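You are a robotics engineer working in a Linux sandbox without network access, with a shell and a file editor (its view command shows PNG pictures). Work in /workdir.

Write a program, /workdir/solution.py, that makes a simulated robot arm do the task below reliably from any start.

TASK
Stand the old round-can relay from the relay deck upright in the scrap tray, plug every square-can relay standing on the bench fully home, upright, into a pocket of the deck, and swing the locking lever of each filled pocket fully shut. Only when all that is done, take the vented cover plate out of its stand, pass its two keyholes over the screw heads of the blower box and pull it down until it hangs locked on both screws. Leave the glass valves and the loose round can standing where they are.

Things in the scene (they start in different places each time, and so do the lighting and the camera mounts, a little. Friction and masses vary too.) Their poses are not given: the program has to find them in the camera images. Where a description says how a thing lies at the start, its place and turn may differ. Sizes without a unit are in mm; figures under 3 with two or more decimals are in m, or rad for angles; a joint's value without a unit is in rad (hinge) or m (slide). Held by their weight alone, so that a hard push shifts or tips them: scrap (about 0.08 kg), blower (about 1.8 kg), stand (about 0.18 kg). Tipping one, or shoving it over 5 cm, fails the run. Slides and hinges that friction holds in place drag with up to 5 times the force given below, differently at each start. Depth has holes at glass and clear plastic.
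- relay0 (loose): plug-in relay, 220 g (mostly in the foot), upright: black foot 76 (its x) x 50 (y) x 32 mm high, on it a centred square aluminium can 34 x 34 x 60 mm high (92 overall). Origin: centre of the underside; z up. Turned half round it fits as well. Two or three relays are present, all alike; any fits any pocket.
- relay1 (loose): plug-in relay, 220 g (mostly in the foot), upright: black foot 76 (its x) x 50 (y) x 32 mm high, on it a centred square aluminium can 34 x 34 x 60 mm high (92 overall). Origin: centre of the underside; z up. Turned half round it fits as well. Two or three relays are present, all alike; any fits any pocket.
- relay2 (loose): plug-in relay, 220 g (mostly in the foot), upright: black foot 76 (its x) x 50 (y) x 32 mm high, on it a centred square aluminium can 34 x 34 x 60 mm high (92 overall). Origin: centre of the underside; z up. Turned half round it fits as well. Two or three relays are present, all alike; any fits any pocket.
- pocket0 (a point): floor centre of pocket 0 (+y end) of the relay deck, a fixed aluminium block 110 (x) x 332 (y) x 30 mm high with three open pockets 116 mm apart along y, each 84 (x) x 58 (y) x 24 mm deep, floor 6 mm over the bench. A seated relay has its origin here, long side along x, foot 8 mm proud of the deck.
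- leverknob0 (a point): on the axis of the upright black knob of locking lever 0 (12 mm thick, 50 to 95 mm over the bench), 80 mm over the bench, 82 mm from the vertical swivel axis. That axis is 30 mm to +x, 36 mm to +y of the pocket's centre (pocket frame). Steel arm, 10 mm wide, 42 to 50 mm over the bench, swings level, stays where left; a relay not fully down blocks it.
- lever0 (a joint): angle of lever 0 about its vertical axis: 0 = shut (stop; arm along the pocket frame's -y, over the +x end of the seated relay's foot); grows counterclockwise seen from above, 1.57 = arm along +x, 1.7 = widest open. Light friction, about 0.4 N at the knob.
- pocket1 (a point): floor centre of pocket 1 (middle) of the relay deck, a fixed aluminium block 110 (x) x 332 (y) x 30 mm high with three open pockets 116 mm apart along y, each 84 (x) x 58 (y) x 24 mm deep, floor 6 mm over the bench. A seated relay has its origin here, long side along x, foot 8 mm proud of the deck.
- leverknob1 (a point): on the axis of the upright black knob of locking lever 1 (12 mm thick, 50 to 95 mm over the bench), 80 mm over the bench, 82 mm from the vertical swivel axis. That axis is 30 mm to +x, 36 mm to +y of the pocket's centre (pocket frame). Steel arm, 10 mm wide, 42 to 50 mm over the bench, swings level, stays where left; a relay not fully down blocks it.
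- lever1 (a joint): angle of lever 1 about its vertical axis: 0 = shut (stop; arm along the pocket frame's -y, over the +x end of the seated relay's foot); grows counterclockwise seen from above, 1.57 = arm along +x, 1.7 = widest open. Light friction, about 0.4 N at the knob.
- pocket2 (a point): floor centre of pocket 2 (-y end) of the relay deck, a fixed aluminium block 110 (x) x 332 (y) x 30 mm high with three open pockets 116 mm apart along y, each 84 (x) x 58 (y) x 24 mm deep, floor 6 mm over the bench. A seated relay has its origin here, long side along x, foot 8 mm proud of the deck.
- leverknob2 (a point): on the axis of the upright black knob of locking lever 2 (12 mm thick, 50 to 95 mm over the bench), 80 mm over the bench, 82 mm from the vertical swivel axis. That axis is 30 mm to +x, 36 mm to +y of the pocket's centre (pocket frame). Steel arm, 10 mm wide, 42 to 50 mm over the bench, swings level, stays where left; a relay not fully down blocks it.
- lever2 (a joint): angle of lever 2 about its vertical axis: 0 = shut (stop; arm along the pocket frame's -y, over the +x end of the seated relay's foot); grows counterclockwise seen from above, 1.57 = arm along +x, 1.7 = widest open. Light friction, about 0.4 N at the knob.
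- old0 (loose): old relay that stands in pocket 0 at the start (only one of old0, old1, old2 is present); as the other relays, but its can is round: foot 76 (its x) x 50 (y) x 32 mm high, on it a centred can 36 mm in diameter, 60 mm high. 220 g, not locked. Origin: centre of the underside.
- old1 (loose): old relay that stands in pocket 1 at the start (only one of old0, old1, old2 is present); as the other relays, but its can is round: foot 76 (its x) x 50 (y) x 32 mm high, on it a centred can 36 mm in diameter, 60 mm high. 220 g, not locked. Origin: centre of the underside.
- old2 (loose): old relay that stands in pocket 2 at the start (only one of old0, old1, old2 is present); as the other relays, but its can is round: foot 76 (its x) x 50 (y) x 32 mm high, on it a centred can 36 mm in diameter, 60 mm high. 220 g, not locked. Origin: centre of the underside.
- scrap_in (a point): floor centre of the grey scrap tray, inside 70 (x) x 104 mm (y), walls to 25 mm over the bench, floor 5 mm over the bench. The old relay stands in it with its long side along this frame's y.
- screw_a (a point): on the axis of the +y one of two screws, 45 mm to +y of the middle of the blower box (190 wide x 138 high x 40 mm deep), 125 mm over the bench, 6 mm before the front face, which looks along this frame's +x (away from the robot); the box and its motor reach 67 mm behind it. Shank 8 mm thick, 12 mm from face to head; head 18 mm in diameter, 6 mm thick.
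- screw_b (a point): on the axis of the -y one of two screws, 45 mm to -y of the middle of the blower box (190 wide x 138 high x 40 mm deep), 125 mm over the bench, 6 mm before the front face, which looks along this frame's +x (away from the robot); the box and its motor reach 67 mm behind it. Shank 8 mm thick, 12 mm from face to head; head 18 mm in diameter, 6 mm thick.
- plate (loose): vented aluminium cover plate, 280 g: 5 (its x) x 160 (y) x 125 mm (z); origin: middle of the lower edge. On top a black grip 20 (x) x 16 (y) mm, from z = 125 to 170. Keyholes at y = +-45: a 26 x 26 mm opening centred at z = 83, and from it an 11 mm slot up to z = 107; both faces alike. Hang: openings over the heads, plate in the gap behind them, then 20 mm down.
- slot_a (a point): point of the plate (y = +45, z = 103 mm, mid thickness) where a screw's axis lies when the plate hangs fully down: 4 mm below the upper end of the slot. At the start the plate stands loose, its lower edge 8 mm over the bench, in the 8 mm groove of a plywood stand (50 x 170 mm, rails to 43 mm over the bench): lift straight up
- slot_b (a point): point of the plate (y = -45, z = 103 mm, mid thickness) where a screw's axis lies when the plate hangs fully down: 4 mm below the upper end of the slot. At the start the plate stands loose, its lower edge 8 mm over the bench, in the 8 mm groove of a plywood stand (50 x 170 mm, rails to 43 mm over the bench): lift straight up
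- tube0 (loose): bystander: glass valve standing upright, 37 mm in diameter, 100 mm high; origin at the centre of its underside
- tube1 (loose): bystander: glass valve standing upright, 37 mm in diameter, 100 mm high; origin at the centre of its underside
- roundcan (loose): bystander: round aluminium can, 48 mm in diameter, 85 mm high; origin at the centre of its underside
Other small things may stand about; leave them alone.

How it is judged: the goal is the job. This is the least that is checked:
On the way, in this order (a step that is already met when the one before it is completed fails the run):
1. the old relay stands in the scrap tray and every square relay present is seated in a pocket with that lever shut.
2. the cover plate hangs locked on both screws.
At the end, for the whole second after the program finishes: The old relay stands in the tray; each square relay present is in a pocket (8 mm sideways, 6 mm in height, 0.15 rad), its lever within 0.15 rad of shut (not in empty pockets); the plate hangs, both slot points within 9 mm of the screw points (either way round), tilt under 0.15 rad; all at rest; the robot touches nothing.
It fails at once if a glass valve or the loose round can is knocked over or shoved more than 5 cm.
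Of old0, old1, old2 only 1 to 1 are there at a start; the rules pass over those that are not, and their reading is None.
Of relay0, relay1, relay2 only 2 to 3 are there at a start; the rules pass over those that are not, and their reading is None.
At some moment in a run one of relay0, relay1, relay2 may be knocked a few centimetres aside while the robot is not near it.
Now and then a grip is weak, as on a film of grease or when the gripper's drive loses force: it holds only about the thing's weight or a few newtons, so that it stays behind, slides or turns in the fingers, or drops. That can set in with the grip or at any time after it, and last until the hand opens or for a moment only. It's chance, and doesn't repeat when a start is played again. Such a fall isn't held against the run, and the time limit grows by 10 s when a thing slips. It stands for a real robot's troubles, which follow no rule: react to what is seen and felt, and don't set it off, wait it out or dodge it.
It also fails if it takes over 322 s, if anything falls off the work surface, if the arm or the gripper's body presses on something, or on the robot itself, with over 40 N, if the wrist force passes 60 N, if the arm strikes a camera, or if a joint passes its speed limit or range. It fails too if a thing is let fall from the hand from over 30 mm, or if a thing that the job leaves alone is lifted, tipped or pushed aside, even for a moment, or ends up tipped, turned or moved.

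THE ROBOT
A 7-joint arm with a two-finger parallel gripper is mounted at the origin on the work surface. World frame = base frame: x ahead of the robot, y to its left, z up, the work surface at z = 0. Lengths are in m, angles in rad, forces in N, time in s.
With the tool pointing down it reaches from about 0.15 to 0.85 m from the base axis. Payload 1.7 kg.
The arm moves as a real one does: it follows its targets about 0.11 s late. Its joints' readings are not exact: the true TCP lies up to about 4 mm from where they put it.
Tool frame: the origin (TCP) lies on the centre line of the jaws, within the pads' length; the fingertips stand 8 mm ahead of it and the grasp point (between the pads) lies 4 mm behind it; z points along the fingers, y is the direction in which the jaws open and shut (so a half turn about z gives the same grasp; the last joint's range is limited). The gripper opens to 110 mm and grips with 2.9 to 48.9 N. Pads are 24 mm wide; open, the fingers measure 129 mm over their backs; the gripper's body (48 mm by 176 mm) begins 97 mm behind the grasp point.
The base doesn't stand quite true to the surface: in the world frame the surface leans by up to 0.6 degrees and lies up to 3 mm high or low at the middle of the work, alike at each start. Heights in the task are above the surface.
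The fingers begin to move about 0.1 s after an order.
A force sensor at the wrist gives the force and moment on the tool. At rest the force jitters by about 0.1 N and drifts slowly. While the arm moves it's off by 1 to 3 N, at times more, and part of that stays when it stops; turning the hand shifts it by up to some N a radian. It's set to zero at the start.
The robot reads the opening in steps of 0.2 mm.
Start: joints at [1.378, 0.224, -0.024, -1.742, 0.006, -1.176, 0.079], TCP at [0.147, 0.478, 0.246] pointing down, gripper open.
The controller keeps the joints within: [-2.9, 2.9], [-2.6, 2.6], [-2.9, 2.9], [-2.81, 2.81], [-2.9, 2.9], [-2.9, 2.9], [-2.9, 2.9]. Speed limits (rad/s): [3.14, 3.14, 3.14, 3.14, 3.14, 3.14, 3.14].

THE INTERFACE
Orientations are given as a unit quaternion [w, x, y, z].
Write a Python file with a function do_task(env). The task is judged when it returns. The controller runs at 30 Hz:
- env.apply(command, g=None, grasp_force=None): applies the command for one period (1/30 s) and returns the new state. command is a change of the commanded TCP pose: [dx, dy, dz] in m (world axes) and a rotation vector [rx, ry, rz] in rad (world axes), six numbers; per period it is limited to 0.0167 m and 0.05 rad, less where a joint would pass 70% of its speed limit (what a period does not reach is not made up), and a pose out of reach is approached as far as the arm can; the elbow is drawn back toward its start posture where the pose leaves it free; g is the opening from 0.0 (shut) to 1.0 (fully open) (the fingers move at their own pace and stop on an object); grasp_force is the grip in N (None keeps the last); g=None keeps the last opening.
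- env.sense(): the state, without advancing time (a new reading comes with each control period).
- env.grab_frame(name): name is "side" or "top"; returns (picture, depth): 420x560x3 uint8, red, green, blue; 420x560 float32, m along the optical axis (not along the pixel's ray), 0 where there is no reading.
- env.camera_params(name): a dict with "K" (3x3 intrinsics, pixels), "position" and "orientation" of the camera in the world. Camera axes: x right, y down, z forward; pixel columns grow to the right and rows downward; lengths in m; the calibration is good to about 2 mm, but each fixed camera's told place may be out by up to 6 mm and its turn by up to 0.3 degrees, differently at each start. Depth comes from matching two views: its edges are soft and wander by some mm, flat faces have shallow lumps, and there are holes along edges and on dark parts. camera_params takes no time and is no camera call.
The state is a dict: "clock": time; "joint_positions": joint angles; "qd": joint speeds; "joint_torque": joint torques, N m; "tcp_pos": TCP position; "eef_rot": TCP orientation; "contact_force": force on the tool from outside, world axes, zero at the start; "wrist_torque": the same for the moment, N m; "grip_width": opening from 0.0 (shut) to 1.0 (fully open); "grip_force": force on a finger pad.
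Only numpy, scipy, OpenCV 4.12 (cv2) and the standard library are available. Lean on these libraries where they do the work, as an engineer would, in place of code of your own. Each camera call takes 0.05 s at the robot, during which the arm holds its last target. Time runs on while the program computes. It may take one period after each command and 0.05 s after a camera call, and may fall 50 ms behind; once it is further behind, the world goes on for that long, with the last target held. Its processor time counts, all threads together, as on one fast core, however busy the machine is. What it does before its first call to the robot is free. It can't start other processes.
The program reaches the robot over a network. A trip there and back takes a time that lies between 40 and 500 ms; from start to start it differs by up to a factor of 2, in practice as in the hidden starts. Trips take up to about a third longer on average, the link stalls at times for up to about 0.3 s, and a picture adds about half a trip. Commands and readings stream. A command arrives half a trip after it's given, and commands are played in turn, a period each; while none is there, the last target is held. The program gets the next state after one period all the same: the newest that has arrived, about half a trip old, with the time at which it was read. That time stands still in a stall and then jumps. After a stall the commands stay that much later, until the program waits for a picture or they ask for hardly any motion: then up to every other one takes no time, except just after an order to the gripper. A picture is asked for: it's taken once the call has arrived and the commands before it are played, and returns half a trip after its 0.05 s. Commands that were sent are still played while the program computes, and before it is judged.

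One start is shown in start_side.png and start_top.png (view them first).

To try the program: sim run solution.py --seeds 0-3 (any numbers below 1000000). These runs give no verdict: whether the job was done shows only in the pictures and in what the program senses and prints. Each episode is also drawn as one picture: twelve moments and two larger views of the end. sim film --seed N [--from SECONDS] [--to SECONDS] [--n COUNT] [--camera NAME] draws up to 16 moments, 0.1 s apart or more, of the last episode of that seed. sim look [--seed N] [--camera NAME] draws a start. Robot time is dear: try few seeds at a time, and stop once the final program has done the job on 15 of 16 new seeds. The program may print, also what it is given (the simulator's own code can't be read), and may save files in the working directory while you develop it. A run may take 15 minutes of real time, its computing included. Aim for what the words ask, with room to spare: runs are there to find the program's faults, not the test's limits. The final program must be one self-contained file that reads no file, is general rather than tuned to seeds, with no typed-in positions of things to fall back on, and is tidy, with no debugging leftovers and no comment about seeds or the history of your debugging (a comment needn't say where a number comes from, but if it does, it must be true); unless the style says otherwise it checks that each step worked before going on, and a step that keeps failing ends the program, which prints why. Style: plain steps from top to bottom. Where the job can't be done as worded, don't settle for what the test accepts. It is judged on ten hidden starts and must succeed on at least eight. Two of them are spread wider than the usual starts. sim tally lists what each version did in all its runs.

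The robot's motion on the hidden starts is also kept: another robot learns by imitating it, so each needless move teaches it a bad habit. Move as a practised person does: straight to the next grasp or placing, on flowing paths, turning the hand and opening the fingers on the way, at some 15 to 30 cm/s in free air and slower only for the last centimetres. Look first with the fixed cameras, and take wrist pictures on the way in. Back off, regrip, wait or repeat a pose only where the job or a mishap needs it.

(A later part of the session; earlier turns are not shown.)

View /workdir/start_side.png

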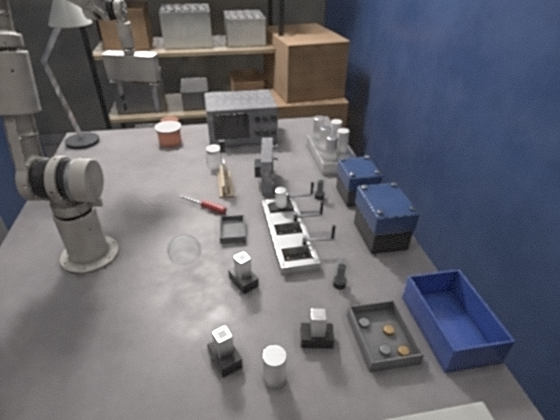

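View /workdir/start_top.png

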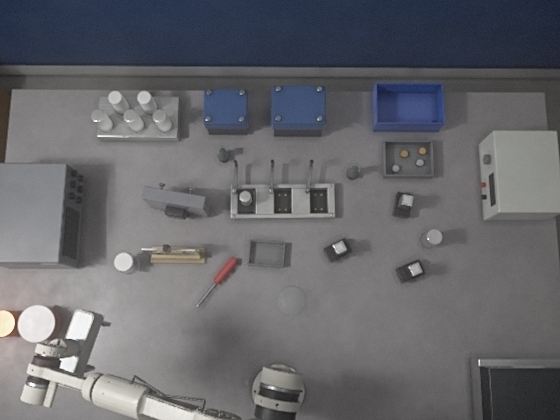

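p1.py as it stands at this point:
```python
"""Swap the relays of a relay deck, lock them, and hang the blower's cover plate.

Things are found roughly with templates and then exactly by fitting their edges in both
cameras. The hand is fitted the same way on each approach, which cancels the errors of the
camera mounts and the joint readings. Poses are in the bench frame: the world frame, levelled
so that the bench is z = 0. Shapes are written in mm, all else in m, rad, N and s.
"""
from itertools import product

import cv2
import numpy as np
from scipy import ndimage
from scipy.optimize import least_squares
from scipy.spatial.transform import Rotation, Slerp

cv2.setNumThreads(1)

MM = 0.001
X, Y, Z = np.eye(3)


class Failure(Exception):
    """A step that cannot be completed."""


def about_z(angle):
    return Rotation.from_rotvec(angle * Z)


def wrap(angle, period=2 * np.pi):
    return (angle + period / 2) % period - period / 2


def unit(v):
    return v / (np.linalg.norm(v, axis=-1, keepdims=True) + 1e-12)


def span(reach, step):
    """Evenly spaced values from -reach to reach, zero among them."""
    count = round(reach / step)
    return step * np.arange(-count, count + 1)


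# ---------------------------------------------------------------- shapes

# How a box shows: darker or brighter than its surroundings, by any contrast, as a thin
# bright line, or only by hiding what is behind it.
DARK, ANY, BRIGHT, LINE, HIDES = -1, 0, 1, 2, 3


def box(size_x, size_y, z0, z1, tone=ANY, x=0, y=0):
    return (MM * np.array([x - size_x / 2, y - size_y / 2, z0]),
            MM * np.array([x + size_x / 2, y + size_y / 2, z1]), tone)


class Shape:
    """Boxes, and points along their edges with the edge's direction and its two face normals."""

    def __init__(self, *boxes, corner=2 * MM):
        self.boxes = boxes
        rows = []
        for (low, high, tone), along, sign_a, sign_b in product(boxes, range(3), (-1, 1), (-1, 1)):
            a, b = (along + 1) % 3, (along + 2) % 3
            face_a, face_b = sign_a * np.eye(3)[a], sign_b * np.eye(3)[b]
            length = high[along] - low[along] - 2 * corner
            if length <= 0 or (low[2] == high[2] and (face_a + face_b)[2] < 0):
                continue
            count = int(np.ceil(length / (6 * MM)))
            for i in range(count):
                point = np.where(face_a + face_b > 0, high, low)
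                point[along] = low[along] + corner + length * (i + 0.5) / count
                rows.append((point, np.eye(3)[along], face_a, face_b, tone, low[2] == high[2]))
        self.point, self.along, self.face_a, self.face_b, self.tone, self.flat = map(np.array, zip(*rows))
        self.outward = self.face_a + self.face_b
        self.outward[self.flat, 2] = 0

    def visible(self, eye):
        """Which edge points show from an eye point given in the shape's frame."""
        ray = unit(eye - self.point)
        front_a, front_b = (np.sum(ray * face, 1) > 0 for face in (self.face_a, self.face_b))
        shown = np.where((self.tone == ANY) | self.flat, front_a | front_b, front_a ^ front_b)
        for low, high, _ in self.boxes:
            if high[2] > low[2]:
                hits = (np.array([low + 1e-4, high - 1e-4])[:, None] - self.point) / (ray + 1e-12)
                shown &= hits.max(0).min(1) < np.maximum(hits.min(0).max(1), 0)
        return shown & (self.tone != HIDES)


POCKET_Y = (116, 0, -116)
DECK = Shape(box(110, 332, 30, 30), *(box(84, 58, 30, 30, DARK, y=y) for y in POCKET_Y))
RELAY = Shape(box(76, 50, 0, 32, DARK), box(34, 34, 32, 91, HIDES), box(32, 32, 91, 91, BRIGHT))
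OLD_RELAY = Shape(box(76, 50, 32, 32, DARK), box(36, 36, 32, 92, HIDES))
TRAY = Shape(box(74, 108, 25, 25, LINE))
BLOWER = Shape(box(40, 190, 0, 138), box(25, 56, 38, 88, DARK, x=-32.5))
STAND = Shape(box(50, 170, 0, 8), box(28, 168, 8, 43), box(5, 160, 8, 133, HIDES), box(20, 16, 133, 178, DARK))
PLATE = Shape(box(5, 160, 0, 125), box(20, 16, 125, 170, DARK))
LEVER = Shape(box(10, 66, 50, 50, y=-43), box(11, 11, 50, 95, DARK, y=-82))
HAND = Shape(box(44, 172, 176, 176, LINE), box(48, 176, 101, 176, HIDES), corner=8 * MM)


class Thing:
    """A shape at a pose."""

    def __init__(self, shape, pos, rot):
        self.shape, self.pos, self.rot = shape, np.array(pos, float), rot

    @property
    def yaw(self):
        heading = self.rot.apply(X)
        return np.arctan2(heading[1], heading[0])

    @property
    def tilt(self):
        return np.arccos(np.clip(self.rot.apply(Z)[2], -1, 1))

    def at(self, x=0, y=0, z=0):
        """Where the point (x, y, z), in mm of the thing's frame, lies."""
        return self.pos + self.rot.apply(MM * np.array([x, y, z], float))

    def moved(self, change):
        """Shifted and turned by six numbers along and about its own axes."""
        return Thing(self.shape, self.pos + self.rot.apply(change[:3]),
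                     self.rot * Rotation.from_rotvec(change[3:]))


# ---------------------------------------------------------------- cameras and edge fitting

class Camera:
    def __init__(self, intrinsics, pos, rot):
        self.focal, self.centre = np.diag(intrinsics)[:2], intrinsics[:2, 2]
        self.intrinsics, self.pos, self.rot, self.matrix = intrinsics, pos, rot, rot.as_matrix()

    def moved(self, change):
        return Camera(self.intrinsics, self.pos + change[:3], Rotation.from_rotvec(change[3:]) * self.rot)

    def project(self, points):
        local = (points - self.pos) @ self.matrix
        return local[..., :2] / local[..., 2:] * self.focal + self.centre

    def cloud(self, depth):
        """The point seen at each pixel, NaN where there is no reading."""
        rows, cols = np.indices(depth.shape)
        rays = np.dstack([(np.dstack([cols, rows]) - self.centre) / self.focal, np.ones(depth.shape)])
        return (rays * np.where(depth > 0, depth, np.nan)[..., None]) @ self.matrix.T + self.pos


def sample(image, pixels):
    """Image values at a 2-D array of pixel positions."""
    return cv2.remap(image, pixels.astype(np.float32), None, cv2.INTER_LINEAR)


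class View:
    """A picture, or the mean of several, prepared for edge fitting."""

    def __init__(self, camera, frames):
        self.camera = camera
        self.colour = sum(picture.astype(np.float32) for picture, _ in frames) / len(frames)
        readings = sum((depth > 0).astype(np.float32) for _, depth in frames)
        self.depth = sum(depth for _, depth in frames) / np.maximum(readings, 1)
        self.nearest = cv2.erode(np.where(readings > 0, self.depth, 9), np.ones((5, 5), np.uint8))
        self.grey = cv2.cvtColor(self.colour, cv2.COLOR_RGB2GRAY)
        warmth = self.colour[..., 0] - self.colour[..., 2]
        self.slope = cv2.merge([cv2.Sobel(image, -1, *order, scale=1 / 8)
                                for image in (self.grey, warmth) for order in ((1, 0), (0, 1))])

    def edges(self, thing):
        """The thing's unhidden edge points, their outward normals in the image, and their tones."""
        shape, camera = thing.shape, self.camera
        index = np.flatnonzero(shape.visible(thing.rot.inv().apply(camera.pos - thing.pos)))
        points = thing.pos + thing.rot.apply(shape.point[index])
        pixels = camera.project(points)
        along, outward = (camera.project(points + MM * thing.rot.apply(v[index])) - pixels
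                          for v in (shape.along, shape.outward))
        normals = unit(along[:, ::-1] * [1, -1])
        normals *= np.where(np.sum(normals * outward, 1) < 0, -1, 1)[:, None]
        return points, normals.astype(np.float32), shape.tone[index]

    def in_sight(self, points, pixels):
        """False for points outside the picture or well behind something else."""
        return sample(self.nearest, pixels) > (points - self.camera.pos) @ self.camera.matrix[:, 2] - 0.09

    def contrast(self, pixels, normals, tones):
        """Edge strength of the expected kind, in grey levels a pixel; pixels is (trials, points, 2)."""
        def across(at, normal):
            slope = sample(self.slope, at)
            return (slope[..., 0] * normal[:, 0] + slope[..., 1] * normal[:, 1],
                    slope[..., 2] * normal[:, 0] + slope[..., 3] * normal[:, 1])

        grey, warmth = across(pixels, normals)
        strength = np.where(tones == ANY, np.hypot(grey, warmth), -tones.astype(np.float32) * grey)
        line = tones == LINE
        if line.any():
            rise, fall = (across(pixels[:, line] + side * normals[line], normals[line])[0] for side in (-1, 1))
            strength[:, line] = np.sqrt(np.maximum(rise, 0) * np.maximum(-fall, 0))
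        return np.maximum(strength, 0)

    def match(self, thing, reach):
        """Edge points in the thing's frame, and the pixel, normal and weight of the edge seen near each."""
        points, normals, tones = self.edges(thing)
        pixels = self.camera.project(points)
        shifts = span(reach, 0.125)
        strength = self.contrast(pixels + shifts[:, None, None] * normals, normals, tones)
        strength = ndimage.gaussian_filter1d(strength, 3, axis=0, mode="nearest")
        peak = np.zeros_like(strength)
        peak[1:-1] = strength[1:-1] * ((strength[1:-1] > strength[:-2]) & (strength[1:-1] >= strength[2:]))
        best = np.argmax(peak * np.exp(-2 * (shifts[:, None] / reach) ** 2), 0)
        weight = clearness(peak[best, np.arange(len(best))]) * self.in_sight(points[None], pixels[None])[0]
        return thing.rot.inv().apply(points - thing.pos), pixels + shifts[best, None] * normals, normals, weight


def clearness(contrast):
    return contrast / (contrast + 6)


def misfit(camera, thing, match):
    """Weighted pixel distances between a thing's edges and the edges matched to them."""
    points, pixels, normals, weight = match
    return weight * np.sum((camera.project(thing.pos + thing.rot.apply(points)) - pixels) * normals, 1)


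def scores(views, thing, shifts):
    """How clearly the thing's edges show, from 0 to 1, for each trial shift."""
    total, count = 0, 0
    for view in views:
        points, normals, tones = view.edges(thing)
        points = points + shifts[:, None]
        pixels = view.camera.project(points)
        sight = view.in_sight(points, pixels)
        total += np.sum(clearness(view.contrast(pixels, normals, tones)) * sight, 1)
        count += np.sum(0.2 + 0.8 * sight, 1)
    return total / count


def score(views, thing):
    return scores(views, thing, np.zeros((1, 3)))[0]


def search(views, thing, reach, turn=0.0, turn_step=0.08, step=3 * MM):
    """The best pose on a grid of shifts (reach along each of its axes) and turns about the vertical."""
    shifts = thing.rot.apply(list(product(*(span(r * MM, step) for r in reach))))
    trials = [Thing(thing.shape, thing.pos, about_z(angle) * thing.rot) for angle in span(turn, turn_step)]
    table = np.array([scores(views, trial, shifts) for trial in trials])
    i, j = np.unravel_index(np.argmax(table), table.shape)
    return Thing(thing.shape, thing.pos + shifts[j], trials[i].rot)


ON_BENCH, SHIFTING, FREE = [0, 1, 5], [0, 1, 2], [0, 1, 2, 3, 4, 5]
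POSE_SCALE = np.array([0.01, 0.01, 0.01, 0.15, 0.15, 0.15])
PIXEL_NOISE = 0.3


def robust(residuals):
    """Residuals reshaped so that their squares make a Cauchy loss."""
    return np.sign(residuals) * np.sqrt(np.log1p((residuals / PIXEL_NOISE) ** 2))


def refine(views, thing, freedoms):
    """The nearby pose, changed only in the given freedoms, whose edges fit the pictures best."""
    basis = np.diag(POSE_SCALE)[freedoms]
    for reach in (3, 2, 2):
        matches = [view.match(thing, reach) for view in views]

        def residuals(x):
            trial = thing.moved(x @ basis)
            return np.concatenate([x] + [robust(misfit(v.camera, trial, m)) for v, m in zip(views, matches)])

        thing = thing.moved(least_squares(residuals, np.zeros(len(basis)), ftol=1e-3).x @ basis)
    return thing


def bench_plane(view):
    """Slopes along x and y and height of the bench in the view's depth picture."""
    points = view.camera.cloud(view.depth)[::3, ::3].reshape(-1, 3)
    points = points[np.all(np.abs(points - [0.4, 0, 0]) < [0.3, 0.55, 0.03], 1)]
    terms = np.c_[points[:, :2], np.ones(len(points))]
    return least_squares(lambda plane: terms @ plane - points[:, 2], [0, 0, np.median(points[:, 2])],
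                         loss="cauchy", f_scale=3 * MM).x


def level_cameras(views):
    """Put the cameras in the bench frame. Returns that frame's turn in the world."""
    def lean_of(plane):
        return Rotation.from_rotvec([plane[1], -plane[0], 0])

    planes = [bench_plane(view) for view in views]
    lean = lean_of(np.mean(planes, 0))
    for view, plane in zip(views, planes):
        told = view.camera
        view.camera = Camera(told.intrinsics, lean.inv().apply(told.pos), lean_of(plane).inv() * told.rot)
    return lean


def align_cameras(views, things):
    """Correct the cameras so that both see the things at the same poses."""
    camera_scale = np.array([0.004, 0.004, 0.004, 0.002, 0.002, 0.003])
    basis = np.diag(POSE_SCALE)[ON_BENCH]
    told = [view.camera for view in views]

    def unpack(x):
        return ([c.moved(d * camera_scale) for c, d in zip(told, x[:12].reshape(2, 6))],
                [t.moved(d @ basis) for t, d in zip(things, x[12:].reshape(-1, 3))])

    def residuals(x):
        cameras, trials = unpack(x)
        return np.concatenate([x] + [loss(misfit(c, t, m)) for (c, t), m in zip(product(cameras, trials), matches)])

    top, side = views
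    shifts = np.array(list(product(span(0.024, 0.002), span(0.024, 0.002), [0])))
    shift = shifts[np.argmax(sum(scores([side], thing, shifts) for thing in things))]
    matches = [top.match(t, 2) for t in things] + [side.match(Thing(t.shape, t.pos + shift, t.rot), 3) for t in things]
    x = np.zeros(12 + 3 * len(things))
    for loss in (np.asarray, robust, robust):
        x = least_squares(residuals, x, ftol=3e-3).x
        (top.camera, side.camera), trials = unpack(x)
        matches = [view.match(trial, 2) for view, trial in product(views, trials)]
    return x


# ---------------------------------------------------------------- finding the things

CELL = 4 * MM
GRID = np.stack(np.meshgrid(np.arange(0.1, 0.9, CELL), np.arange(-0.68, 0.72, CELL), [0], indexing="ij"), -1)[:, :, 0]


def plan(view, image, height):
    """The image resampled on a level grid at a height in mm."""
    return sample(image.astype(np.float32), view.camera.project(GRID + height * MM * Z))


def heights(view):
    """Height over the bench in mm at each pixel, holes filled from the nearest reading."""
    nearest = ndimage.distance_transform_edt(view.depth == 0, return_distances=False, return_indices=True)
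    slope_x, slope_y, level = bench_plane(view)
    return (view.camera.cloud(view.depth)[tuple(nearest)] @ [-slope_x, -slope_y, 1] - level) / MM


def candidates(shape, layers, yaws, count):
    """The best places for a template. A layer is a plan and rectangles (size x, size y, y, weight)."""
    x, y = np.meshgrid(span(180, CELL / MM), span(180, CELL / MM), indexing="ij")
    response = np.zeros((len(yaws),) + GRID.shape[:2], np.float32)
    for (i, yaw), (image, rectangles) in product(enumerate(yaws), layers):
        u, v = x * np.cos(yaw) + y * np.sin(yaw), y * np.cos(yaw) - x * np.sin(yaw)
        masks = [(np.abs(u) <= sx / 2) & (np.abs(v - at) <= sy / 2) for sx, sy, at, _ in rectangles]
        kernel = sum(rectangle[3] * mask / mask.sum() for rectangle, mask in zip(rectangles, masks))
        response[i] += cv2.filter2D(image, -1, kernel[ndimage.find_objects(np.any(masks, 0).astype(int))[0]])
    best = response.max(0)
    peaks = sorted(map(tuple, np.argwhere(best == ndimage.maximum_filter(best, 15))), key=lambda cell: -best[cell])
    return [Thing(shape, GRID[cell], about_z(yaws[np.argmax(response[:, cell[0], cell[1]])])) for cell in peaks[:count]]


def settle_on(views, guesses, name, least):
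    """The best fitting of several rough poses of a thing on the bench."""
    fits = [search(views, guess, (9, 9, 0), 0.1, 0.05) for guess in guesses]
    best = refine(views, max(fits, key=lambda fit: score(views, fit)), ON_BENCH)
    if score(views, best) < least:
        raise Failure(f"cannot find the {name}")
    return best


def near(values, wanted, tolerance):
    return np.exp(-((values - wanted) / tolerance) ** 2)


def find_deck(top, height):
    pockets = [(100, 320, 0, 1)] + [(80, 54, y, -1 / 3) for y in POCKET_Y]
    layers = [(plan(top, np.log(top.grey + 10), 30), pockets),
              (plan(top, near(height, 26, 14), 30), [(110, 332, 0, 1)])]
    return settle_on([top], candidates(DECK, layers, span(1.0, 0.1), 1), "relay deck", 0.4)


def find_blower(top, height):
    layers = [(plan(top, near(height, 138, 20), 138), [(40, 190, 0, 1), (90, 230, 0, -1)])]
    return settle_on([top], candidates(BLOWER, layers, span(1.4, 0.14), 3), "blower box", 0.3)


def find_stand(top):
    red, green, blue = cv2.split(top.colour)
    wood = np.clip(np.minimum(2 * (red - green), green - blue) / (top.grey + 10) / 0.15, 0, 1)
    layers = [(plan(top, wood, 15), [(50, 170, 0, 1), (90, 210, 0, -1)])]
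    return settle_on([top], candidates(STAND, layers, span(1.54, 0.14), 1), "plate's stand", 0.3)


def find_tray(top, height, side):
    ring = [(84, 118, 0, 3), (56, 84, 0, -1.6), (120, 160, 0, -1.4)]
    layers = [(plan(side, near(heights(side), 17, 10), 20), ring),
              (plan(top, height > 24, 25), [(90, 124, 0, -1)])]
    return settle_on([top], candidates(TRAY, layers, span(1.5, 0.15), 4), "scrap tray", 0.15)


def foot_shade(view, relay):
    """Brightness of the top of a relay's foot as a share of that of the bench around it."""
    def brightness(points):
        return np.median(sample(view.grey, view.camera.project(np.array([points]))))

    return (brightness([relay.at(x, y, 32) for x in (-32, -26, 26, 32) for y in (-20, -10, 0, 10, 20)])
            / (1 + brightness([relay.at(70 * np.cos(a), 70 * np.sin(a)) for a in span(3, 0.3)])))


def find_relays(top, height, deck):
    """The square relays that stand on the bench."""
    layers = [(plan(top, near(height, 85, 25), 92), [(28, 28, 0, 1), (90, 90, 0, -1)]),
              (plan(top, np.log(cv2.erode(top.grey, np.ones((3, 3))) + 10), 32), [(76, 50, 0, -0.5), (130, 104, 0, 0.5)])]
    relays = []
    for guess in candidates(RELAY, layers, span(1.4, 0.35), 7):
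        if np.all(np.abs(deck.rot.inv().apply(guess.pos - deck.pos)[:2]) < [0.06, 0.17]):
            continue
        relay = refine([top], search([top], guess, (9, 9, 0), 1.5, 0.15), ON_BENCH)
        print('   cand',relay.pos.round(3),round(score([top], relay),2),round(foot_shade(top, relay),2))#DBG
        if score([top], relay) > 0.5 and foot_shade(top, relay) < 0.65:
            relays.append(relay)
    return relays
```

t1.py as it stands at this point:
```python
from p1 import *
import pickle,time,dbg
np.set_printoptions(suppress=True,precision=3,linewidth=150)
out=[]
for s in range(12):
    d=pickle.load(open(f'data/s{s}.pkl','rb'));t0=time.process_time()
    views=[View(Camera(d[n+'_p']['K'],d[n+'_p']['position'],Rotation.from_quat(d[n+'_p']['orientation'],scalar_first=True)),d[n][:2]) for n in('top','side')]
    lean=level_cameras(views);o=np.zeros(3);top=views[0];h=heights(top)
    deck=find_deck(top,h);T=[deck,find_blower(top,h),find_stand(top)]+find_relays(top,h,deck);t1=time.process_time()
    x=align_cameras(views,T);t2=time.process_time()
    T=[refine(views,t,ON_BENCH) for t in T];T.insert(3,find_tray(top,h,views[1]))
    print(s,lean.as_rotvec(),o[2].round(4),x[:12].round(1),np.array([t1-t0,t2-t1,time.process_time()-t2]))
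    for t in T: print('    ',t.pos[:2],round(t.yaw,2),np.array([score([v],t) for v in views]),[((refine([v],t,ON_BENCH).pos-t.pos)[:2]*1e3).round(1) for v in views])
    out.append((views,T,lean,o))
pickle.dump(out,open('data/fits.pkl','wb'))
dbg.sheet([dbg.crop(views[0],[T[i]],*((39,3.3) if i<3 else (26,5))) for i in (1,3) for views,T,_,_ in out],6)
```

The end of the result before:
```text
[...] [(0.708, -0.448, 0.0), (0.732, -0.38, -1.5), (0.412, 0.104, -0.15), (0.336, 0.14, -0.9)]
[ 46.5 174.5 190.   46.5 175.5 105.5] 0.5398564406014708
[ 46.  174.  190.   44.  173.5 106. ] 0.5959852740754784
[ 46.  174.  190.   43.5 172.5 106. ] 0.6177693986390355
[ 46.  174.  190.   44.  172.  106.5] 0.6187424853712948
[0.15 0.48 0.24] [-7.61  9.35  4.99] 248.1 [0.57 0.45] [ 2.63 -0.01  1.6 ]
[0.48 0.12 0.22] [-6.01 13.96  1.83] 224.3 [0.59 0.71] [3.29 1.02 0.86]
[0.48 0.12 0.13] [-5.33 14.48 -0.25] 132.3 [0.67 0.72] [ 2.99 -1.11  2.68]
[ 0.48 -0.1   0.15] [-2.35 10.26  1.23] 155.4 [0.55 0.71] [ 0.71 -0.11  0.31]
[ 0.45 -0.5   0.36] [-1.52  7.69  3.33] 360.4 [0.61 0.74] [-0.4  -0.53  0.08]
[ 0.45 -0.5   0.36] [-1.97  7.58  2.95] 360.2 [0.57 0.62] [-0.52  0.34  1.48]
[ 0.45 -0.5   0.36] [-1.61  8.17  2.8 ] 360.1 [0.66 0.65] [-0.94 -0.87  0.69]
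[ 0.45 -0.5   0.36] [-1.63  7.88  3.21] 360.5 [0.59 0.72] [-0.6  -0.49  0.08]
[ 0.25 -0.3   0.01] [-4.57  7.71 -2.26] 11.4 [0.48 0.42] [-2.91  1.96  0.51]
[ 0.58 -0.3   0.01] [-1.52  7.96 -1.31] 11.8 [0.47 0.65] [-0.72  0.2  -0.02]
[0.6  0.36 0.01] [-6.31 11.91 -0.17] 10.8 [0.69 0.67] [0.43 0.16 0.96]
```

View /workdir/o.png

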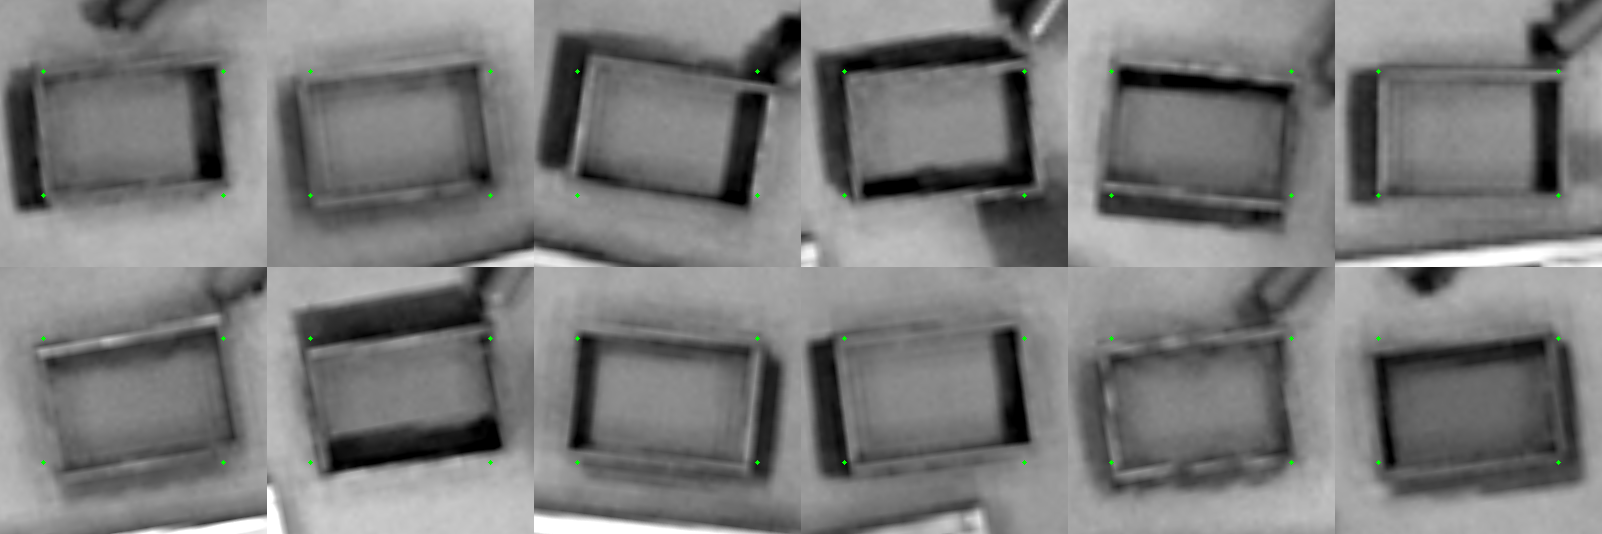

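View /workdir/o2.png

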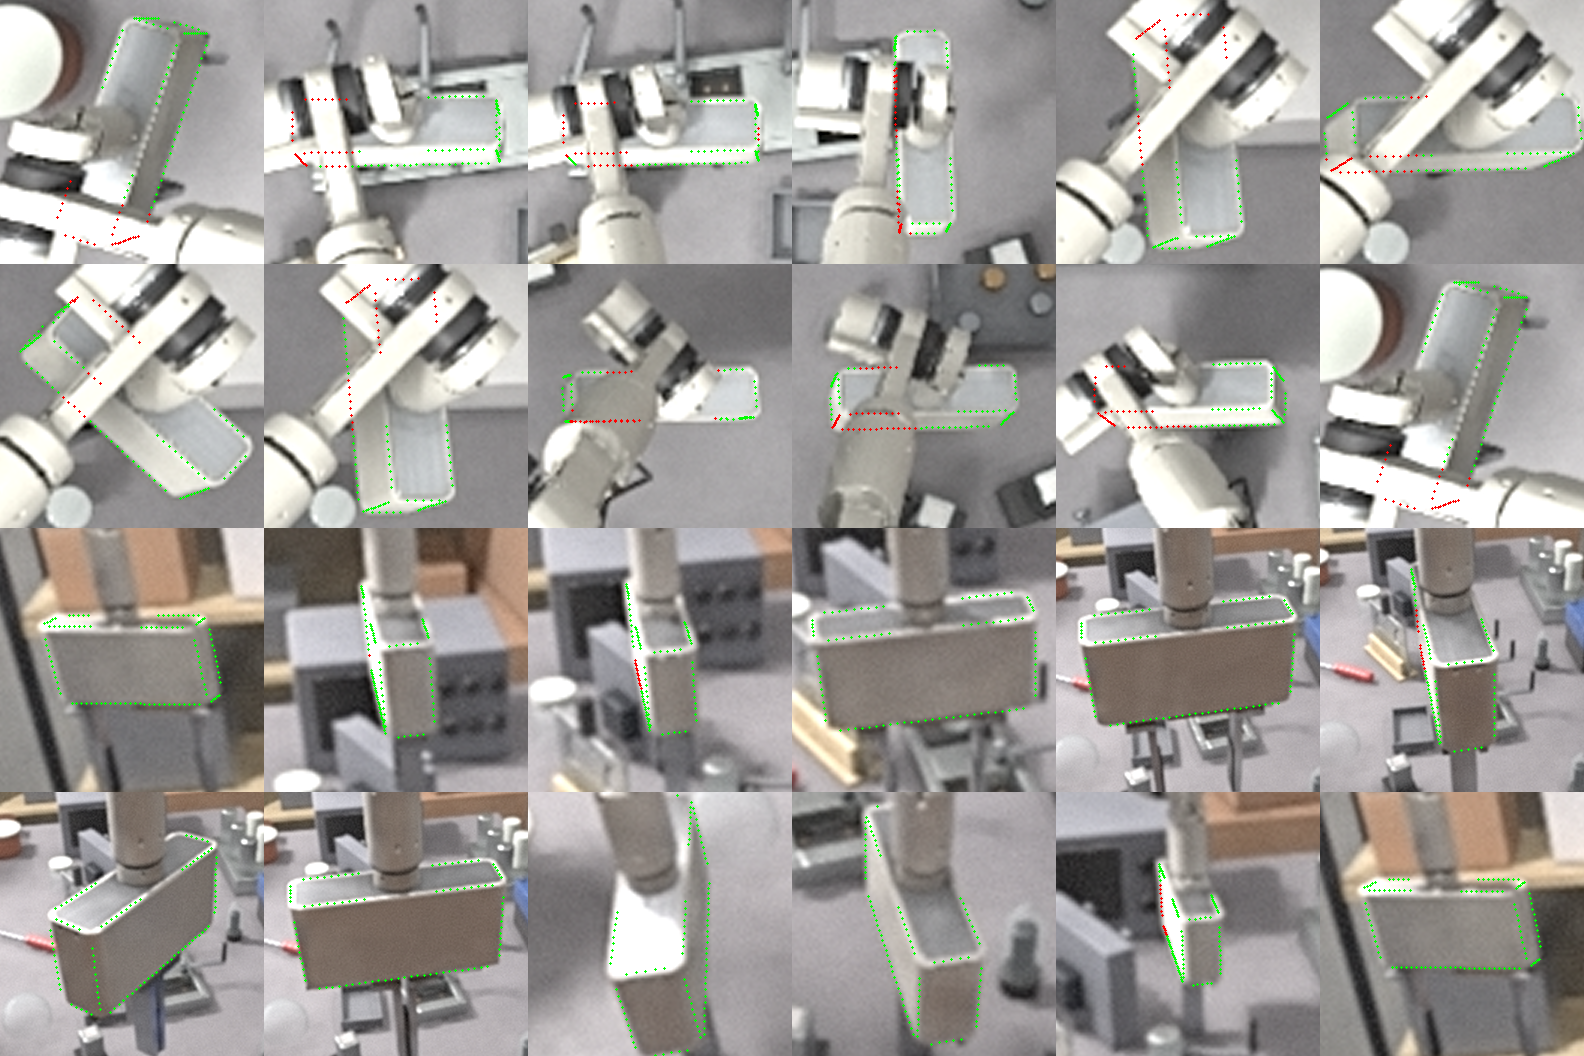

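```bash
cd /workdir; export OMP_NUM_THREADS=1; python3 - <<'E'
s=open('p1.py').read()
def sub(a,b,new):
    global s
    i=s.index(a);j=s.index(b,i) if b else len(s);s=s[:i]+new+s[j:]
def rep(a,b):
    global s
    assert a in s,a
    s=s.replace(a,b)
sub('# How a box shows','class Thing','''# How a box shows: by an outline darker, brighter or just other than its surroundings, by all
# its edges, as a thin bright line, or only by hiding what is behind it.
DARK, OUTLINE, BRIGHT, EDGES, LINE, HIDES = -1, 0, 1, 2, 3, 4


def box(size_x, size_y, z0, z1, tone=EDGES, x=0, y=0):
    return (MM * np.array([x - size_x / 2, y - size_y / 2, z0]),
            MM * np.array([x + size_x / 2, y + size_y / 2, z1]), tone)


class Shape:
    """Points along the edges of boxes, and of a bright disc (diameter, height) if one is given."""

    def __init__(self, *boxes, disc=None, corner=2 * MM):
        self.boxes = boxes
        rows = []
        for (low, high, tone), axis, sign_a, sign_b in product(boxes, range(3), (-1, 1), (-1, 1)):
            along, face_a, face_b = np.roll(np.eye(3), -axis, 0) * [[1], [sign_a], [sign_b]]
            length, flat = high[axis] - low[axis] - 2 * corner, low[2] == high[2]
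            if tone == HIDES or length <= 0 or (flat and (face_a + face_b)[2] < 0):
                continue
            count = int(np.ceil(length / (6 * MM)))
            for i in range(count):
                point = np.where(face_a + face_b > 0, high, low)
                point[axis] = low[axis] + corner + length * (i + 0.5) / count
                rows.append((point, along, face_a, face_b, tone, flat))
        if disc:
            for turn in map(about_z, np.linspace(0, 2 * np.pi, 30, endpoint=False)):
                rows.append((MM * turn.apply([disc[0] / 2, 0, disc[1]]), turn.apply(Y), turn.apply(X), Z, BRIGHT, True))
        self.point, self.along, self.face_a, self.face_b, self.tone, self.flat = map(np.array, zip(*rows))
        self.outward = self.face_a + self.face_b
        self.outward[self.flat, 2] = 0

    def visible(self, eye):
        """Which edge points show from an eye point given in the shape's frame."""
        ray = unit(eye - self.point)
        front_a, front_b = (np.sum(ray * face, 1) > 0 for face in (self.face_a, self.face_b))
        shown = np.where((self.tone == EDGES) | self.flat, front_a | front_b, front_a ^ front_b)
        for low, high, _ in self.boxes:
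            if high[2] > low[2]:
                hits = (np.array([low + 1e-4, high - 1e-4])[:, None] - self.point) / (ray + 1e-12)
                shown &= hits.max(0).min(1) < np.maximum(hits.min(0).max(1), 0)
        return shown


POCKET_Y = (116, 0, -116)
DECK = Shape(box(110, 332, 30, 30), *(box(84, 58, 30, 30, DARK, y=y) for y in POCKET_Y))
SQUARE_CAN = box(34, 34, 32, 91, HIDES), box(32, 32, 91, 91, BRIGHT)
RELAY = Shape(box(76, 50, 0, 32, DARK), *SQUARE_CAN)
SEATED_RELAY = Shape(box(76, 50, 0, 32, HIDES), box(33, 33, 32, 91))
OLD_RELAY = Shape(box(76, 50, 0, 32, DARK), box(32, 32, 32, 91, HIDES), disc=(34, 91))
OLD_CAN = Shape(disc=(34, 91))
TRAY = Shape(box(70, 104, 25, 25, DARK), box(75, 109, 25, 25, LINE))
BLOWER = Shape(box(39, 189, 0, 138), box(26, 56, 38, 90, DARK, x=-33))
STAND = Shape(box(49, 169, 0, 8), box(27, 167, 8, 42), box(5, 160, 8, 133, HIDES), box(20, 16, 133, 178, DARK))
PLATE = Shape(box(5, 160, 0, 125, OUTLINE), box(20, 16, 125, 170, DARK))
PLATE_GRIP = Shape(box(5, 160, 0, 125, HIDES), box(20, 16, 125, 170, DARK))
LEVER = Shape(box(10, 66, 50, 50, y=-43), box(11, 11, 50, 95, DARK, y=-82))
# The hand's frame lies at the TCP, z toward the wrist and y along the jaws.
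HAND = Shape(box(46, 174, 193, 193, LINE), box(45, 173, 109, 180, OUTLINE),
             box(46, 174, 178, 193, HIDES), box(50, 50, 193, 310, HIDES), corner=8 * MM)


''')
rep('''their outward normals in the image, and their tones."""''','''their outward normals in the image, tones and weights."""''')
rep('''        return points, normals.astype(np.float32), shape.tone[index]
''','''        unshortened = np.linalg.norm(np.cross(thing.rot.apply(shape.along[index]), unit(points - camera.pos)), axis=1)
        return points, normals.astype(np.float32), shape.tone[index], unshortened
''')
rep("np.where(tones == ANY,","np.where((tones == OUTLINE) | (tones == EDGES),")
rep("points, normals, tones = self.edges(thing)","points, normals, tones, weight = self.edges(thing)")
rep("weight = clearness(peak","weight *= clearness(peak")
rep("points, normals, tones = view.edges(thing)","points, normals, tones, weight = view.edges(thing)")
rep("np.sum(clearness(view.contrast(pixels, normals, tones)) * sight, 1)","(clearness(view.contrast(pixels, normals, tones)) * sight) @ weight")
rep("np.sum(0.2 + 0.8 * sight, 1)","(0.1 + 0.9 * sight) @ weight")
rep("    return x\n","")
rep("Rotation, Slerp","Rotation")
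sub('def settle_on','def near(','''def best_fit(views, guesses, name, least):
    """The best fitting of several rough poses of a thing on the bench."""
    fits = [search(views, guess, (12, 12, 0), 0.25, 0.05) for guess in guesses]
    best = refine(views, max(fits, key=lambda fit: score(views, fit)), ON_BENCH)
    print('   fit',name,[round(float(score(views,f)),2) for f in fits])#DBG
    if score(views, best) < least:
        raise Failure(f"cannot find the {name}")
    return best


''')
s=s.replace('settle_on','best_fit')
sub('def find_tray','def foot_shade','''def find_tray(top, height, side):
    """An empty ring of low walls."""
    side_height = heights(side)
    walls = np.where(side_height > 40, 0.4, near(side_height, 17, 10))
    busy = np.hypot(top.slope[..., 0], top.slope[..., 1]) > 0.06 * top.grey
    layers = [(plan(side, walls, 20), [(88, 122, 0, 3), (60, 88, 0, -1.5), (124, 164, 0, -1.5)]),
              (plan(top, height > 24, 25), [(90, 124, 0, -1)]),
              (plan(top, busy, 25), [(26, 56, 0, -1)])]
    guesses = candidates(TRAY, layers, span(1.5, 0.15), 1)
    return best_fit([top], guesses, "scrap tray", 0.15)


''')
rep('''    return [Thing(shape, GRID[cell]''','''    if shape is TRAY: print('   tray peaks',[round(float(best[c]),2) for c in peaks[:3]])#DBG
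    return [Thing(shape, GRID[cell]''')
rep('''masks = [(np.abs(u) <= sx / 2) & (np.abs(v - at) <= sy / 2) for sx, sy, at, _ in rectangles]''','''masks = [np.clip(0.5 + np.minimum(sx / 2 - np.abs(u), sy / 2 - np.abs(v - at)) * MM / CELL, 0, 1)
                 for sx, sy, at, _ in rectangles]''')
s+='''

def lever_at(pocket, angle):
    return Thing(LEVER, pocket.at(30, 36, -6), pocket.rot * about_z(angle))


def lever_angle(views, pocket):
    return max(np.arange(0, 1.75, 0.03), key=lambda angle: score(views, lever_at(pocket, angle)))


def find_old_relay(views, height, pockets):
    top = views[0]
    cans = top.camera.project(np.array([[pocket.at(z=92) for pocket in pockets]]))
    pocket = pockets[np.argmax(sample(cv2.blur(height, (5, 5)), cans))]
    return refine(views, Thing(OLD_CAN, pocket.pos, pocket.rot), [0, 1])


def find_plate(views, stand):
    """The plate in its stand, placed by its grip."""
    guess = Thing(PLATE_GRIP, stand.at(z=8), stand.rot)
    return refine(views, search(views, guess, (12, 9, 0)), [0, 1])
'''
open('p1.py','w').write(s)
E
cat > t1.py <<'E'
from p1 import *
import pickle,time,dbg
np.set_printoptions(suppress=True,precision=3,linewidth=150)
out=[]
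for s in range(12):
    d=pickle.load(open(f'data/s{s}.pkl','rb'));t0=time.process_time()
    views=[View(Camera(d[n+'_p']['K'],d[n+'_p']['position'],Rotation.from_quat(d[n+'_p']['orientation'],scalar_first=True)),d[n][:2]) for n in('top','side')]
    lean=level_cameras(views);top=views[0];h=heights(top)
    deck=find_deck(top,h);T=[deck,find_blower(top,h),find_stand(top)]+find_relays(top,h,deck)
    align_cameras(views,T)
    T=[refine(views,search(views,t,(9,9,0)),ON_BENCH) for t in T];T.insert(3,find_tray(top,h,views[1]))
    P=[Thing(SEATED_RELAY,deck.at(0,y,6),deck.rot) for y in POCKET_Y]
    old=find_old_relay(views,h,P);pl=find_plate(views,T[2]);t1=time.process_time()
    print(s,'old',deck.rot.inv().apply(old.pos-deck.pos)*1e3,'plate',T[2].rot.inv().apply(pl.pos-T[2].pos)*1e3,np.array([lever_angle(views,p) for p in P]),round(t1-t0,2),round(time.process_time()-t1,2),[round(float(score(views,t)),2) for t in T[4:]])
    out.append((views,T,lean,pl))
pickle.dump(out,open('data/fits.pkl','wb'))
dbg.sheet([dbg.crop(views[0],[T[3]],26,5) for views,T,_,_ in out]+[dbg.crop(views[0],[pl],32.5,4) for views,T,_,pl in out],6)
E
python3 t1.py | grep -v 'cand\|deck\|stand'
```

View /workdir/o.png

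```text
   fit blower box [0.62, 0.42, 0.47]
   tray peaks [0.51, 0.25, 0.25]
   fit scrap tray [0.31]
0 old [0.603 2.703 6.   ] plate [3.55  2.598 8.   ] [1.5  0.27 1.29] 1.13 0.07 [0.77, 0.77]
   fit blower box [0.6, 0.48, 0.44]
   tray peaks [0.53, 0.22, 0.21]
   fit scrap tray [0.31]
1 old [  3.404 114.458   6.   ] plate [ 6.411 -1.887  8.   ] [1.2  1.44 1.38] 1.19 0.08 [0.73, 0.74, 0.71]
   fit blower box [0.61, 0.44, 0.44]
   tray peaks [0.45, 0.21, 0.18]
   fit scrap tray [0.38]
2 old [0.894 2.176 6.   ] plate [ 1.258 -5.44   8.   ] [1.23 1.17 1.47] 1.17 0.07 [0.74, 0.75]
   fit blower box [0.57, 0.44, 0.42]
   tray peaks [0.43, 0.21, 0.18]
   fit scrap tray [0.36]
3 old [   4.712 -109.002    6.   ] plate [-0.292  1.14   8.   ] [1.53 1.38 1.41] 1.18 0.07 [0.78, 0.8]
   fit blower box [0.57, 0.42, 0.43]
   tray peaks [0.53, 0.28, 0.19]
   fit scrap tray [0.39]
4 old [  2.467 114.794   6.   ] plate [2.714 1.372 8.   ] [1.5  1.29 1.44] 1.18 0.07 [0.74, 0.71, 0.73]
   fit blower box [0.48, 0.43, 0.41]
   tray peaks [0.42, 0.22, 0.19]
   fit scrap tray [0.33]
5 old [  3.884 116.621   6.   ] plate [1.642 3.775 8.   ] [1.44 0.3  0.33] 1.17 0.07 [0.77, 0.69]
   fit blower box [0.53, 0.38, 0.4]
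   tray peaks [0.45, 0.27, 0.23]
   fit scrap tray [0.4]
6 old [0.264 3.313 6.   ] plate [0.402 1.62  8.   ] [1.53 1.38 1.2 ] 1.2 0.07 [0.73, 0.72, 0.63]
   fit blower box [0.6, 0.42, 0.44]
   tray peaks [0.4, 0.21, 0.21]
   fit scrap tray [0.37]
7 old [   2.668 -112.027    6.   ] plate [-0.768  1.497  8.   ] [1.44 1.53 1.26] 1.21 0.07 [0.73, 0.77, 0.74]
   fit blower box [0.53, 0.43, 0.41]
   tray peaks [0.44, 0.23, 0.21]
   fit scrap tray [0.47]
8 old [2.202 4.631 6.   ] plate [3.347 3.394 8.   ] [1.35 1.41 1.41] 1.18 0.07 [0.8, 0.77]
   fit blower box [0.58, 0.48, 0.43]
   tray peaks [0.44, 0.21, 0.2]
   fit scrap tray [0.35]
9 old [ -1.64  115.026   6.   ] plate [ 2.742 -1.47   8.   ] [1.38 1.38 1.23] 1.18 0.07 [0.78, 0.74, 0.76]
   fit blower box [0.59, 0.42, 0.41]
   tray peaks [0.46, 0.24, 0.19]
   fit scrap tray [0.43]
10 old [  5.582 118.97    6.   ] plate [-0.228  5.385  8.   ] [1.41 0.36 0.36] 1.16 0.07 [0.72, 0.74, 0.71]
   fit blower box [0.54, 0.43, 0.44]
   tray peaks [0.32, 0.25, 0.2]
   fit scrap tray [0.42]
11 old [   2.352 -116.493    6.   ] plate [ 3.749 -2.541  8.   ] [1.59 1.35 1.44] 1.14 0.07 [0.74, 0.77]
```

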